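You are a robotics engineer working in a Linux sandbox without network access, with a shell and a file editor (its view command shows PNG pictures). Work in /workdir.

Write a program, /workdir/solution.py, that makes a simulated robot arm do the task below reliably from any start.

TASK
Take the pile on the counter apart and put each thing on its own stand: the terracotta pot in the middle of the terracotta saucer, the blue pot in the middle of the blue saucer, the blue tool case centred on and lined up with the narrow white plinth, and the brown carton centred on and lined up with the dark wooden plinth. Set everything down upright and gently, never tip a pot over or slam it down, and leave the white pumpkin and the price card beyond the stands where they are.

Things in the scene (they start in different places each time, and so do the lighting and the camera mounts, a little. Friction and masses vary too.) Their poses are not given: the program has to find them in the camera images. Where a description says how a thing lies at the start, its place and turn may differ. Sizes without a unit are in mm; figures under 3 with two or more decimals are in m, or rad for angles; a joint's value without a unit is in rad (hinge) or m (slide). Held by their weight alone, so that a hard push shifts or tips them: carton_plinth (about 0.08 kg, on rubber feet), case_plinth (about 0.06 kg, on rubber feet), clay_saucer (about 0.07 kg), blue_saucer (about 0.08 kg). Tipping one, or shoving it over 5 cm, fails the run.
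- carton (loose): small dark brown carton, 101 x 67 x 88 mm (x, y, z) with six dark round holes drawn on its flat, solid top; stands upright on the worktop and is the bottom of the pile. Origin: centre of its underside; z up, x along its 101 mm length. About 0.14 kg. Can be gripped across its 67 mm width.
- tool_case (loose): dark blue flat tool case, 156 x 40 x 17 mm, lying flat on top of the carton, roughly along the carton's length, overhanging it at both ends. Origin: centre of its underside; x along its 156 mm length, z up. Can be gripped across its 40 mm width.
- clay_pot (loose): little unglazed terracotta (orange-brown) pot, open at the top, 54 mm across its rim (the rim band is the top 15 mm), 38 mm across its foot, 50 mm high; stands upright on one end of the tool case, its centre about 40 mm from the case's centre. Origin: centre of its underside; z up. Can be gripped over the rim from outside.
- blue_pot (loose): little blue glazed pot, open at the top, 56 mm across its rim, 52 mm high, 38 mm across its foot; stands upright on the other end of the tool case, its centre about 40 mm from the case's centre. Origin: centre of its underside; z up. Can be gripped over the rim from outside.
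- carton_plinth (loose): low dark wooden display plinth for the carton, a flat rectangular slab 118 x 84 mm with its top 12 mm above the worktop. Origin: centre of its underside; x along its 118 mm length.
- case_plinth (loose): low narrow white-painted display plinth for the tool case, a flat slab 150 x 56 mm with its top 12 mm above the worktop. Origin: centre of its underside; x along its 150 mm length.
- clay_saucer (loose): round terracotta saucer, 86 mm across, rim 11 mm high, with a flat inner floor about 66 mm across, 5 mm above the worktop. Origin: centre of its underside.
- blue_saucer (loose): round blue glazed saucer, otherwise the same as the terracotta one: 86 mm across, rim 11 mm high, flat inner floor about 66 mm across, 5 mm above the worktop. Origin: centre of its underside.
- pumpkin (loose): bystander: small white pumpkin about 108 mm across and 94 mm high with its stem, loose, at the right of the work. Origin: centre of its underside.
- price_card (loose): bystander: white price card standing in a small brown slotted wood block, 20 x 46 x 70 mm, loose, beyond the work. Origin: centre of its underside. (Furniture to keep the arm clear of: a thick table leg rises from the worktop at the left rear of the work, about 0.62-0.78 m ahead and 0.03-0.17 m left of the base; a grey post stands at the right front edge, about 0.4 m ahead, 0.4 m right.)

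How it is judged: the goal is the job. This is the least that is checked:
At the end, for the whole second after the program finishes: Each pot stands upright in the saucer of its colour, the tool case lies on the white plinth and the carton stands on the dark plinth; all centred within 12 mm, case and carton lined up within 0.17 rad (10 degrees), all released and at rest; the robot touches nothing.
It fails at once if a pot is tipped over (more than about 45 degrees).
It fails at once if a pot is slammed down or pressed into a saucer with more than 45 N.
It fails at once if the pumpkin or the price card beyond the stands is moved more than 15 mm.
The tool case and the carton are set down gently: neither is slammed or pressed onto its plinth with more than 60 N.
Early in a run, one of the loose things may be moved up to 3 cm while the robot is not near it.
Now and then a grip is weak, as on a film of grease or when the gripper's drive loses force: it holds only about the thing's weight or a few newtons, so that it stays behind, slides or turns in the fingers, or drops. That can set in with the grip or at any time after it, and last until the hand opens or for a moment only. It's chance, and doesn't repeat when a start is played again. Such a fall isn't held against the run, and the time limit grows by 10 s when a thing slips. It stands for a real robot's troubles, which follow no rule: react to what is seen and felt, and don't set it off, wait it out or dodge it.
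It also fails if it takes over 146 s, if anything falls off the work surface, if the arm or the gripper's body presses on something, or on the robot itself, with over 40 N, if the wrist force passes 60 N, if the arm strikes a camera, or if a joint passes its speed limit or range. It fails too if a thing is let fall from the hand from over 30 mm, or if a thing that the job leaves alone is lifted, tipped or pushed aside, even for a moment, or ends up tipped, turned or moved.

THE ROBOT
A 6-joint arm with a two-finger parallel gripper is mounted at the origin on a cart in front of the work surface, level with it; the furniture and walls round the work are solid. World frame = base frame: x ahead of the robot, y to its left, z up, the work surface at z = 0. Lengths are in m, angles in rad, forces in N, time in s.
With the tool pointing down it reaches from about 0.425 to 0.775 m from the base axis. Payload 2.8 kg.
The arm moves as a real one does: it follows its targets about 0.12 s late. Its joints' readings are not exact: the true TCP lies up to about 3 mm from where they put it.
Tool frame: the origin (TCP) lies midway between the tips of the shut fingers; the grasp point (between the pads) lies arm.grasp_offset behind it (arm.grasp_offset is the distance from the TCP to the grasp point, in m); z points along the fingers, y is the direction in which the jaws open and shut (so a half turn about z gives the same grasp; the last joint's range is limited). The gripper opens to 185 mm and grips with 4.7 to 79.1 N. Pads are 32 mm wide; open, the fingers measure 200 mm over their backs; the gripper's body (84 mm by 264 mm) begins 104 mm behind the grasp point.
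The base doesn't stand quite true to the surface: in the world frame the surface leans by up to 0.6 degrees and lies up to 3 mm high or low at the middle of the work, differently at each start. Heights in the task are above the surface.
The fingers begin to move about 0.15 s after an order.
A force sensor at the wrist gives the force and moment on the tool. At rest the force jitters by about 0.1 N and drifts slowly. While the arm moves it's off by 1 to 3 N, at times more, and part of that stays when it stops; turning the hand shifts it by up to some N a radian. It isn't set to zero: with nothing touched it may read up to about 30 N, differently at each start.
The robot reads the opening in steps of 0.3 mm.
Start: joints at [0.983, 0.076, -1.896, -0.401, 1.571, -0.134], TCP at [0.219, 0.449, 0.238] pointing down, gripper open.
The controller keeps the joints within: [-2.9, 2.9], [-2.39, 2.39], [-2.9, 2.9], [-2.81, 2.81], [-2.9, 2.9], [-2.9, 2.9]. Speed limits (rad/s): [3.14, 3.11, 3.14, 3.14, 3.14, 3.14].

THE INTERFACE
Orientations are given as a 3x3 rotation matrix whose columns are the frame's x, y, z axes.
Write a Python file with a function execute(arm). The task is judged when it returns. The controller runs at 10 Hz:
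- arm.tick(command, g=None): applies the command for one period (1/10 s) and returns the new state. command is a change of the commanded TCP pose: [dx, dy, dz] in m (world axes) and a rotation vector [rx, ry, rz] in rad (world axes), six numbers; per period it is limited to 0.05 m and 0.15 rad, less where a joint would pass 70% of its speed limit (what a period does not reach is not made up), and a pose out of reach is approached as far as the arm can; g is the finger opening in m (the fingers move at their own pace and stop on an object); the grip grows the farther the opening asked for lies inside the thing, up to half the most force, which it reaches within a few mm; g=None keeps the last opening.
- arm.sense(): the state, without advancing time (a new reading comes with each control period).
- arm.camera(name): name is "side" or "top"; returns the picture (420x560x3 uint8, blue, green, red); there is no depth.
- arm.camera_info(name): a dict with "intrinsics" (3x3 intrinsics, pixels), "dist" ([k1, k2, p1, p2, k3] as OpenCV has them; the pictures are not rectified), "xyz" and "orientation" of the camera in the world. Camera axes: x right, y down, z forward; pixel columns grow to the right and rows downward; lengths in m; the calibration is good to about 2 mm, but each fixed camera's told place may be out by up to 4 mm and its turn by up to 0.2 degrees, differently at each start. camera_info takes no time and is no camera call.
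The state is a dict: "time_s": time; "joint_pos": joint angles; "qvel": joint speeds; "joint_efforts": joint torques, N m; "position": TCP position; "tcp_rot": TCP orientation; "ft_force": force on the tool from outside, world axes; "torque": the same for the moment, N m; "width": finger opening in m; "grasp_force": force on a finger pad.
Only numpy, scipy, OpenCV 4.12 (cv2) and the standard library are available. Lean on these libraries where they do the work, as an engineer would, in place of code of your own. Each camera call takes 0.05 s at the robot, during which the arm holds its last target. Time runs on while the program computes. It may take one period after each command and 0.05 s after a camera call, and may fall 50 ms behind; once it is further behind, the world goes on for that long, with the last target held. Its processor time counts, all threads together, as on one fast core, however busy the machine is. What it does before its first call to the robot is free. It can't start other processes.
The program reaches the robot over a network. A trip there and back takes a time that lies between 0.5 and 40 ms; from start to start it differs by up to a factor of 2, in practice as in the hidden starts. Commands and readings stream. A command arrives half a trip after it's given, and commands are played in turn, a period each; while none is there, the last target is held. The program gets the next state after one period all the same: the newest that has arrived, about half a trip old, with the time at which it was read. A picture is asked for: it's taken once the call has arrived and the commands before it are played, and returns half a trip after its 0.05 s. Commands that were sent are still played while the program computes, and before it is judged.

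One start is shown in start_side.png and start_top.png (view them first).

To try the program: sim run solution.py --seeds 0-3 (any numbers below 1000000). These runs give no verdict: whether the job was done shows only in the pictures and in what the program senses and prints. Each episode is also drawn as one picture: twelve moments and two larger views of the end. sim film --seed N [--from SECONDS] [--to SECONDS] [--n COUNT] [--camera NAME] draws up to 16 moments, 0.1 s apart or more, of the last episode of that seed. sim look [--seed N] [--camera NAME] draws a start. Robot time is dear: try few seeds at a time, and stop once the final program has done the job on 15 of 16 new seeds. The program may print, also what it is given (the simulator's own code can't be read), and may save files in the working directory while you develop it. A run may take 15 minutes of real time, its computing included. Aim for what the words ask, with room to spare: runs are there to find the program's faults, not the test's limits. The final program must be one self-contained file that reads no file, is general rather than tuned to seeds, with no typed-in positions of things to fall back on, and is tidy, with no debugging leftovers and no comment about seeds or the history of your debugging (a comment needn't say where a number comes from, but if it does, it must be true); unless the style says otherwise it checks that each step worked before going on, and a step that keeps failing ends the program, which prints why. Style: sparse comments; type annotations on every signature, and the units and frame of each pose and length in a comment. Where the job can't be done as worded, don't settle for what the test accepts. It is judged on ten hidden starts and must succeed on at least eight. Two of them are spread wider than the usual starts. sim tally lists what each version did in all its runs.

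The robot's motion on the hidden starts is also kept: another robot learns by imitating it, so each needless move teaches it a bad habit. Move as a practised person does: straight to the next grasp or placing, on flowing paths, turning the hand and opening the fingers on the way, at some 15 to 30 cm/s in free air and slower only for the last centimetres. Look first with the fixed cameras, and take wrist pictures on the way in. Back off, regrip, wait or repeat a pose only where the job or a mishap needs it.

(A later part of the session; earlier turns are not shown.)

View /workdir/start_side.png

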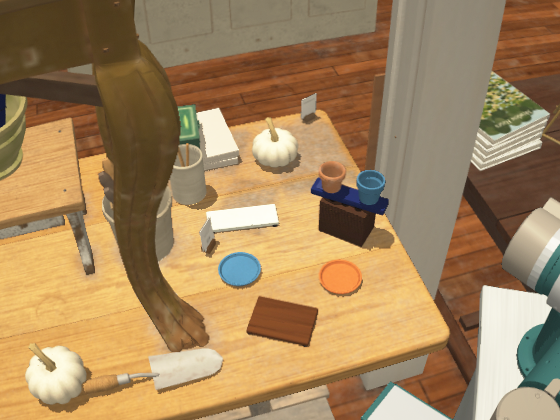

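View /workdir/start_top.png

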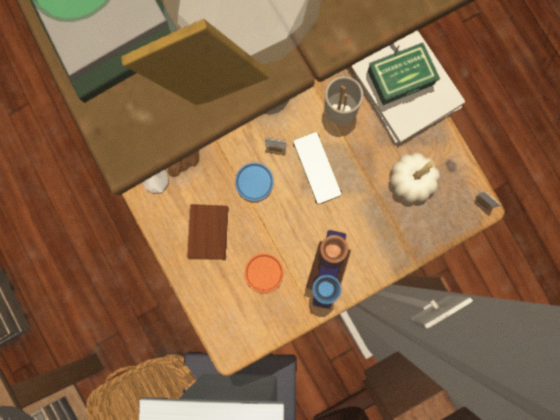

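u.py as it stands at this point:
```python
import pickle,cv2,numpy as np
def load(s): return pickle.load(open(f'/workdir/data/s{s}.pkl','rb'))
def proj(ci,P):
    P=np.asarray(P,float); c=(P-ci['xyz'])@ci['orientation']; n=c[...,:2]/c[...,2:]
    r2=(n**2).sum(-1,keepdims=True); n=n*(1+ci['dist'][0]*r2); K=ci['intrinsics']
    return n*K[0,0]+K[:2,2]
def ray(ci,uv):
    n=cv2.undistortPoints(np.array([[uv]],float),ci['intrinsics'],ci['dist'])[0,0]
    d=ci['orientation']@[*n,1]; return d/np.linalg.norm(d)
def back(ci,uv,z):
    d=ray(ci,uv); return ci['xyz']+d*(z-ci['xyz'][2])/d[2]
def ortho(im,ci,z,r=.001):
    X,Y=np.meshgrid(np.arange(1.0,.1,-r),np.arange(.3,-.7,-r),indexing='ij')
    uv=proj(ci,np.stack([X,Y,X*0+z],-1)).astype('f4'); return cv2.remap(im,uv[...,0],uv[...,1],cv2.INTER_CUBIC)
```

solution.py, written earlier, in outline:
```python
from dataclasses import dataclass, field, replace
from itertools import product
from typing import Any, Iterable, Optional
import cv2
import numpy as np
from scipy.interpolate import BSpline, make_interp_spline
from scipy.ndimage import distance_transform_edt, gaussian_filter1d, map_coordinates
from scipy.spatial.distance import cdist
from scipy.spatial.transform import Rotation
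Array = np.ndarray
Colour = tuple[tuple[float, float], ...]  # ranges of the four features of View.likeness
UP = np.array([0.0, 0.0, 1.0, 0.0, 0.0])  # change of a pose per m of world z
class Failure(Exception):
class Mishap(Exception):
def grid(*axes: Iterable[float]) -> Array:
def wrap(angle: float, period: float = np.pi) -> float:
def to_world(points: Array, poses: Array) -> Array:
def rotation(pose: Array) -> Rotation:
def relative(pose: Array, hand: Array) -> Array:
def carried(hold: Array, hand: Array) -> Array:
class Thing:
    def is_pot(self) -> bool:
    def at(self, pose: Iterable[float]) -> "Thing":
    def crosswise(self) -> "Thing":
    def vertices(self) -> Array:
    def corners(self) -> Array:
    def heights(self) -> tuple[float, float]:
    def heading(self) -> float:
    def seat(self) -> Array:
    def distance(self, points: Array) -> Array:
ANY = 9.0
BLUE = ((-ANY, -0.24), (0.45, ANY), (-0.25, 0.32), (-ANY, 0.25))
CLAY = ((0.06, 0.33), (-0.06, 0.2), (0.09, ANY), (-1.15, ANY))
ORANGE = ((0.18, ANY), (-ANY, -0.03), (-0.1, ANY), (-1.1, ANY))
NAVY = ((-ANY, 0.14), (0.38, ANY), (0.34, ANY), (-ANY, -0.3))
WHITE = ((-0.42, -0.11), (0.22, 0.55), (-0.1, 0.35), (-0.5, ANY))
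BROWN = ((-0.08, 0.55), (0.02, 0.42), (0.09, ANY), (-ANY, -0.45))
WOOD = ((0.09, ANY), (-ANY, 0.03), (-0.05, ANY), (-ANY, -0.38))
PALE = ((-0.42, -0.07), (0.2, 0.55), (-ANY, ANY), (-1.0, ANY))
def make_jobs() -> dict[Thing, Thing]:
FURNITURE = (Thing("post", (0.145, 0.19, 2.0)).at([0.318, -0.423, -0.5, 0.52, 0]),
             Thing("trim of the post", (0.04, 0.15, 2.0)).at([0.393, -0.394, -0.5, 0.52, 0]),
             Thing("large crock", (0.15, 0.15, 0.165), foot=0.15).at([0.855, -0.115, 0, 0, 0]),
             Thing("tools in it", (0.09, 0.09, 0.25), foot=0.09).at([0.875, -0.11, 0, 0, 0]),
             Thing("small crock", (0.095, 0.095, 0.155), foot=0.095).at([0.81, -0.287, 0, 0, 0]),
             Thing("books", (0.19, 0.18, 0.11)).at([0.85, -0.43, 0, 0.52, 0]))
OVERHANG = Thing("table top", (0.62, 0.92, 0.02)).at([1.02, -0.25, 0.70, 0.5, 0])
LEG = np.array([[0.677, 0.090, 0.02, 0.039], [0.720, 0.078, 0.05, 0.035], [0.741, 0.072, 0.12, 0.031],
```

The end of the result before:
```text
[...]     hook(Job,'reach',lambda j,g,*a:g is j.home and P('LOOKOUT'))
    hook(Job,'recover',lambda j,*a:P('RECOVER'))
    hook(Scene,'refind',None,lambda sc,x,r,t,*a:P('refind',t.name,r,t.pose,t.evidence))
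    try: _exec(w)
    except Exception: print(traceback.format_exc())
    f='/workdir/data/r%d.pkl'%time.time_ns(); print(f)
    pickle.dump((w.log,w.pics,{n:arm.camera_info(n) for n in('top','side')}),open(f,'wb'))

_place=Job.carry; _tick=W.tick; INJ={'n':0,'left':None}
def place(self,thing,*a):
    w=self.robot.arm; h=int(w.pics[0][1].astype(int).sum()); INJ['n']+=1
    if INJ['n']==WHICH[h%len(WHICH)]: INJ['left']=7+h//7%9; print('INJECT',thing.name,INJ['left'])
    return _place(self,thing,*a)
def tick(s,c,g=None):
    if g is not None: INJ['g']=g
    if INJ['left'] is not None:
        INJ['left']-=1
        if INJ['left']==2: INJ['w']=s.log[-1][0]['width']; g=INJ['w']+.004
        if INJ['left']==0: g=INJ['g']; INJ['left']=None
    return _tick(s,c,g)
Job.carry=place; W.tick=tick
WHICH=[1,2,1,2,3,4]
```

```bash
cd /workdir && cat fz.py; cat tp.py; ls; ls data | head -100 | tr '\n' ' '; sim tally | tail -30
```

```text
from solution import *
from u import load
import pickle,sys,copy
from multiprocessing import Pool
np.set_printoptions(precision=2,suppress=True,linewidth=200)
H=np.array([.219,.449,.238,1.117,0])
def one(s):
    if s<100: d=load(s)
    else: l,p,ci=pickle.load(open(f'data/run{s}.pkl','rb')); d={n:(im,ci[n]) for n,im,_ in p[:2]}
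    base=Scene([View(Camera(d[n][1]),d[n][0],H,.185) for n in('top','side')]); out=[]; st=[]
    for rep in range(2):
        sc=copy.deepcopy(base); rng=np.random.default_rng(s*9+rep); hand=H
        for a in sc.jobs.values():
            t=rng.uniform(0,6.28); a.pose[:2]+=[-.024,-.016] if s==101 else .025*np.array([np.cos(t),np.sin(t)])
        n=0;worst=1
        while (p:=sc.pending()) and n<9:
            n+=1;P={a:plan_transfer(sc,a,sc.jobs[a],hand) for a in p if not sc.load(a)}
            if all(q.cost>=TIGHT for q in P.values()): P={a:plan_regrip(sc,a,q,hand) for a,q in P.items()}
            a=min(P,key=lambda a:P[a].cost); pl=P[a]; a.size,a.pose=pl.shape.size,pl.shape.pose; pts=hand_points(a.size[1]+PLAY)
            A=plan_path(hand,pl.pick,pts,sc.things+[sc.bystanders],.033,.03)
            hold=relative(a.pose,pl.pick); g=place_pose(hold,pl.stand.seat(),pl.place_yaw)[0]; p2=np.vstack([hand_points(a.size[1]),to_world(a.vertices(),hold)])
            B=plan_path(pl.pick,g+.02*UP,p2,sc.others(a)+[sc.bystanders],.016,.002)
            G=1000*np.array([Sweep(np.array([pl.pick,g]),pts).fixed_gap().min(),Sweep(A,pts).fixed_gap().min(),Sweep(B,pts).fixed_gap().min(),Sweep(A[35:-35],pts).gap(sc.things).min(),Sweep(B[35:],p2).gap(sc.others(a)).min(),Sweep(np.vstack([A,B,g]),pts).gap([sc.bystanders]).min()])
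            worst=min(worst,G[:5].min()/1000)
            if G.min()<6 or pl.cost>10: out.append('%d.%d %s c%.1f %s %s %s w%d gaps %s'%(s,rep,a.name,pl.cost,pl.pick,g,pl.stand.name[:4],a.size[1]*1000,G.round()))
            a.pose=np.r_[pl.stand.seat(),g[3],0]; hand=g
        st.append((n,worst))
    return out,st
R=Pool(4).map(one,[*range(64),100,101,102,103,104,105,106])
for o,_ in R: print(*o,sep='\n',end='\n' if o else '')
S=np.array([x for _,s in R for x in s]); print(len(S),'regrip',(S[:,0]>4).mean(),'gap<4mm',(S[:,1]<.004).mean())
from solution import *
import solution as S
from u import load
import time,sys
np.set_printoptions(precision=3,suppress=True,linewidth=200)
TT=[]
furniture_gap=lambda H,p:Sweep(H,p).fixed_gap()
def parts(H,pts):
    c,r,sp=arm_spheres(H); P=to_world(pts,H)
    lg=lambda c:(cdist(c.reshape(-1,3),LEG[:,:3])-LEG[:,3]).min(1).reshape(c.shape[:2])
    fu=lambda c:np.min([p.distance(c) for p in FURNITURE],0)
    return 'legA %3d legB %3d postA %3d postB %3d reach %3d'%tuple(1000*np.array([(lg(c)-r).min(),lg(P).min(),(fu(c)-r).min(),fu(P).min(),sp.min()]))
for s in eval(sys.argv[1]):
    d=load(s); hand=np.array([.219,.449,.238,1.117,0])
    V=[View(Camera(d[n][1]),d[n][0],hand,.185) for n in('top','side')]
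    try: sc=Scene(V)
    except Mishap as m: print(s,'FAIL',m); continue
    for a in sc.things:
        f=fit(a,V,sc.others(a))
        if f.matched<.65*f.visible: print(s,'weak',a.name,f.matched,f.visible)
    while p:=sc.pending():
        t0=time.process_time();P={a:plan_transfer(sc,a,sc.jobs[a],hand) for a in p if not sc.load(a)}; a=min(P,key=lambda a:P[a].cost); pl=P[a] if P[a].cost<TIGHT else plan_regrip(sc,a,P[a],hand);t1=time.process_time()
        a.size,a.pose=pl.shape.size,pl.shape.pose; pts=hand_points(a.size[1]+PLAY)
        A=plan_path(hand,pl.pick,pts,sc.things+[sc.bystanders],.03,.03)
        hold=relative(a.pose,pl.pick); g=place_pose(hold,pl.stand.seat(),pl.place_yaw)[0]; p2=np.vstack([pts,to_world(a.vertices(),hold)])
        B=plan_path(pl.pick,g+.02*UP,p2,sc.others(a)+[sc.bystanders],.016,.002); TT.append((t1-t0,time.process_time()-t1)); H=np.vstack([A,B,g])
        if furniture_gap(H,pts).min()<float(sys.argv[2]) or pl.cost>1.5:
            print('%2d %-14s c%.1f'%(s,a.name,pl.cost),pl.pick[[0,1,3]].round(2),g[[0,1,3]].round(2),'%s tilt %.2f w%d'%(pl.stand.name[:4],g[4],a.size[1]*1000),parts(H,pts),'ends %d path %d'%(1000*furniture_gap(np.array([hand,pl.pick,g]),pts).min(),1000*furniture_gap(H,pts).min()))
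        if s==32 and a.name=='carton' and len(sys.argv)>3:
            for h in pace(A,last=.08)[-14:]: print(h,parts(h[None],pts),*to_world(grid([.027],[.132],[.1155,.229]),h),to_world(grid([0],[0],[.28]),h))
        a.pose=np.r_[pl.stand.seat(),g[3],0]; hand=g
print(np.percentile(TT,[50,90,100],axis=0))
a.png
all.log
b.png
c.png
data
dev.py
devtail.py
ed.py
fz.py
g.log
go.sh
grab.py
inj.py
last.log
m_side0.png
m_side1.png
m_top0.png
m_top1.png
o.png
p1.py
p2.py
p3.py
pics
poses.npy
probe.py
show.py
solution.py
st.py
st_side.png
st_top.png
start_side.png
start_top.png
t3.py
t4.py
tp.py
tv.py
u.py
vis.py
z.png
z0.png
z1.png
probe.pkl run0.pkl run100.pkl run101.pkl run102.pkl run103.pkl run104.pkl run105.pkl run106.pkl run12.pkl run22.pkl run23.pkl run3.pkl run30.pkl run31.pkl run32.pkl run33.pkl run34.pkl run35.pkl run36.pkl run37.pkl run4.pkl run44.pkl run49.pkl run52.pkl run59.pkl s0.pkl s1.pkl s10.pkl s11.pkl s12.pkl s13.pkl s14.pkl s15.pkl s16.pkl s17.pkl s18.pkl s19.pkl s2.pkl s20.pkl s21.pkl s22.pkl s23.pkl s24.pkl s25.pkl s26.pkl s27.pkl s28.pkl s29.pkl s3.pkl s30.pkl s31.pkl s32.pkl s33.pkl s34.pkl s35.pkl s36.pkl s37.pkl s38.pkl s39.pkl s4.pkl s40.pkl s41.pkl s42.pkl s43.pkl s44.pkl s45.pkl s46.pkl s47.pkl s48.pkl s49.pkl s5.pkl s50.pkl s51.pkl s52.pkl s53.pkl s54.pkl s55.pkl s56.pkl s57.pkl s58.pkl s59.pkl s6.pkl s60.pkl s61.pkl s62.pkl s63.pkl s7.pkl s8.pkl s9.pkl version 1, grab.py: 2 runs, on seeds 0-1; peak wrist force 0 N, highest fall 0 mm, largest shift of a thing to be left alone 0 mm
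version 2, grab.py: 64 runs, on seeds 0-63; peak wrist force 0 N, highest fall 0 mm, largest shift of a thing to be left alone 0 mm
version 3, probe.py: 1 runs, on seeds 3; peak wrist force 2 N, highest fall 0 mm, largest shift of a thing to be left alone 0 mm
version 4, dev.py: 2 runs, on seeds 3-4; peak wrist force 24 N, highest fall 0 mm, largest shift of a thing to be left alone 0 mm
version 5, dev.py: 4 runs, on seeds 0,12,22-23; peak wrist force 29 N, highest fall 10 mm, largest shift of a thing to be left alone 0 mm
version 6, dev.py: 8 runs, on seeds 30-37; peak wrist force 44 N, highest fall 1 mm, largest shift of a thing to be left alone 0 mm
version 7, dev.py: 6 runs, on seeds 32,35,44,49,52,59; peak wrist force 19 N, highest fall 0 mm, largest shift of a thing to be left alone 0 mm
version 8, dev.py: 6 runs, on seeds 100-105; peak wrist force 62 N, highest fall 708 mm, largest shift of a thing to be left alone 0 mm
version 9, dev.py: 4 runs, on seeds 101-102,105-106; peak wrist force 0 N, highest fall 0 mm, largest shift of a thing to be left alone 0 mm
version 10, dev.py: 4 runs, on seeds 101-102,105-106; peak wrist force 59 N, highest fall 157 mm, largest shift of a thing to be left alone 21 mm
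The program as it stands hasn't run.
```

```bash
cd /workdir && cat > rg.py <<'E'
from solution import *
from u import load
import pickle,sys,copy,time
np.set_printoptions(precision=2,suppress=True,linewidth=200)
H=np.array([.219,.449,.238,1.117,0])
for s,rep in((101,0),(62,1)):
    if s<100: d=load(s)
    else: l,p,ci=pickle.load(open(f'data/run{s}.pkl','rb')); d={n:(im,ci[n]) for n,im,_ in p[:2]}
    sc=Scene([View(Camera(d[n][1]),d[n][0],H,.185) for n in('top','side')])
    rng=np.random.default_rng(s*9+rep)
    for a in sc.jobs.values():
        t=rng.uniform(0,6.28); a.pose[:2]+=[-.024,-.016] if s==101 else .025*np.array([np.cos(t),np.sin(t)])
    T=list(sc.jobs)
    for a in T[:2]: a.pose=np.r_[sc.jobs[a].seat(),0,0]
    for t in sc.things: print(t.name,t.pose)
    thing=T[2]; t0=time.process_time(); direct=plan_transfer(sc,thing,sc.jobs[thing],H); print('direct',direct.cost,time.process_time()-t0)
    others=sc.others(thing)
    area = cv2.convexHull(np.vstack([each.corners()[:, :2] for each in sc.things]).astype(np.float32))
    steps=np.linspace(-.8,.8,17)
    poses = grid(*(mid + half * steps for mid, half in zip(WORK_CENTRE, WORK_HALF)), [0.0],[0,.5,-.5,1.57], [0.0])
    soles = to_world(grid(np.linspace(-0.5, 0.5, 5), np.linspace(-0.5, 0.5, 5), [0.1]) * thing.size, poses)
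    room = np.min([o.distance(soles).min(1) for o in [*others, sc.bystanders]], 0)
    R=[]
    for p,r in zip(poses,room):
        if r<.012: continue
        spot = Thing("free spot", (*thing.size[:2], 0.0)).at(p)
        f=plan_transfer(sc,thing,spot,H); g=plan_transfer(sc,thing.at(p),direct.stand,np.r_[spot.seat(),f.place_yaw,0])
        R.append((f.cost+g.cost,f.cost,g.cost,*p[[0,1,3]],r*1000,1000*cv2.pointPolygonTest(area,tuple(p[:2]),True),g.pick[4]))
    print(np.array(sorted(R))[:12],len(R))
E
OMP_NUM_THREADS=1 python3 rg.py
```

View /workdir/start_top.png

```text
terracotta saucer [ 0.47 -0.26  0.    0.    0.  ]
blue saucer [ 0.49 -0.15  0.    0.    0.  ]
white plinth [ 0.49 -0.37  0.    0.21  0.  ]
dark plinth [0.45 0.   0.   0.02 0.  ]
carton [ 0.67 -0.14  0.    0.3   0.  ]
tool case [ 0.66 -0.14  0.09  0.35  0.  ]
blue pot [ 0.49 -0.15  0.    0.    0.  ]
terracotta pot [ 0.47 -0.26  0.    0.    0.  ]
direct 136.65643680967938 0.2598835540000002
[[ 10.53   0.13  10.4    0.43   0.13   0.5   42.26 -88.64   0.75]
 [ 10.53   0.13  10.4    0.45   0.13   0.5   34.4  -88.21   0.75]
 [ 10.64   0.28  10.36   0.4    0.13   0.    67.6  -89.08   0.75]
 [ 10.65   0.3   10.36   0.38   0.13   0.    68.04 -90.08   0.75]
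 [ 10.68   0.28  10.4    0.4    0.13   0.5   54.72 -89.08   0.75]
 [ 10.68   0.28  10.4    0.38   0.13   0.5   60.93 -90.08   0.75]
 [ 10.7    0.23  10.46   0.43   0.13  -0.5   32.59 -88.64   0.75]
 [ 10.75   0.13  10.63   0.43   0.13   0.    67.17 -88.64   0.75]
 [ 10.79   0.13  10.66   0.47   0.13   0.5   33.95 -87.77   0.75]
 [ 10.79   0.43  10.36   0.36  -0.14   0.    15.68 -41.79   0.75]
 [ 10.79   0.43  10.36   0.36  -0.11   0.    18.51 -39.89   0.75]
 [ 10.79   0.43  10.36   0.36   0.13   0.    55.71 -95.82   0.75]] 111
terracotta saucer [ 0.51 -0.1   0.    0.    0.  ]
blue saucer [ 0.69 -0.21  0.    0.    0.  ]
white plinth [ 0.68 -0.05  0.   -0.18  0.  ]
dark plinth [0.44 0.02 0.   0.33 0.  ]
carton [ 0.54 -0.25  0.    0.04  0.  ]
tool case [ 0.54 -0.25  0.09  0.05  0.  ]
blue pot [ 0.69 -0.21  0.    0.    0.  ]
terracotta pot [ 0.51 -0.1   0.    0.    0.  ]
direct 18.520109277878696 0.247921790999996
[[  1.66   0.31   1.35   0.49   0.13  -0.5   32.   -58.21  -0.6 ]
 [  1.67   0.25   1.42   0.52   0.13  -0.5   12.   -66.1   -0.6 ]
 [  2.48   0.14   2.34   0.52   0.13   0.    12.   -66.1   -0.45]
 [  2.57   0.66   1.91   0.43  -0.24   1.57  32.25 -26.01  -0.6 ]
 [  2.57   0.66   1.91   0.43  -0.21   1.57  31.74 -16.4   -0.6 ]
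 [  2.64   0.25   2.39   0.54   0.1   -0.5   16.49 -43.47  -0.45]
 [  2.7    0.66   2.04   0.43  -0.17   1.57  24.68  -6.79  -0.6 ]
 [  2.8    1.05   1.76   0.54   0.1    1.57  18.68 -43.47  -0.6 ]
 [  2.94   0.78   2.16   0.54   0.13   1.57  29.58 -74.89  -0.6 ]
 [  2.98   0.25   2.73   0.47   0.13  -0.5   24.97 -57.84  -0.45]
 [  3.01   0.15   2.86   0.49   0.13   0.    32.   -58.21  -0.45]
 [  3.03   1.19   1.85   0.43  -0.14   1.57  21.35   2.83  -0.6 ]] 141
```

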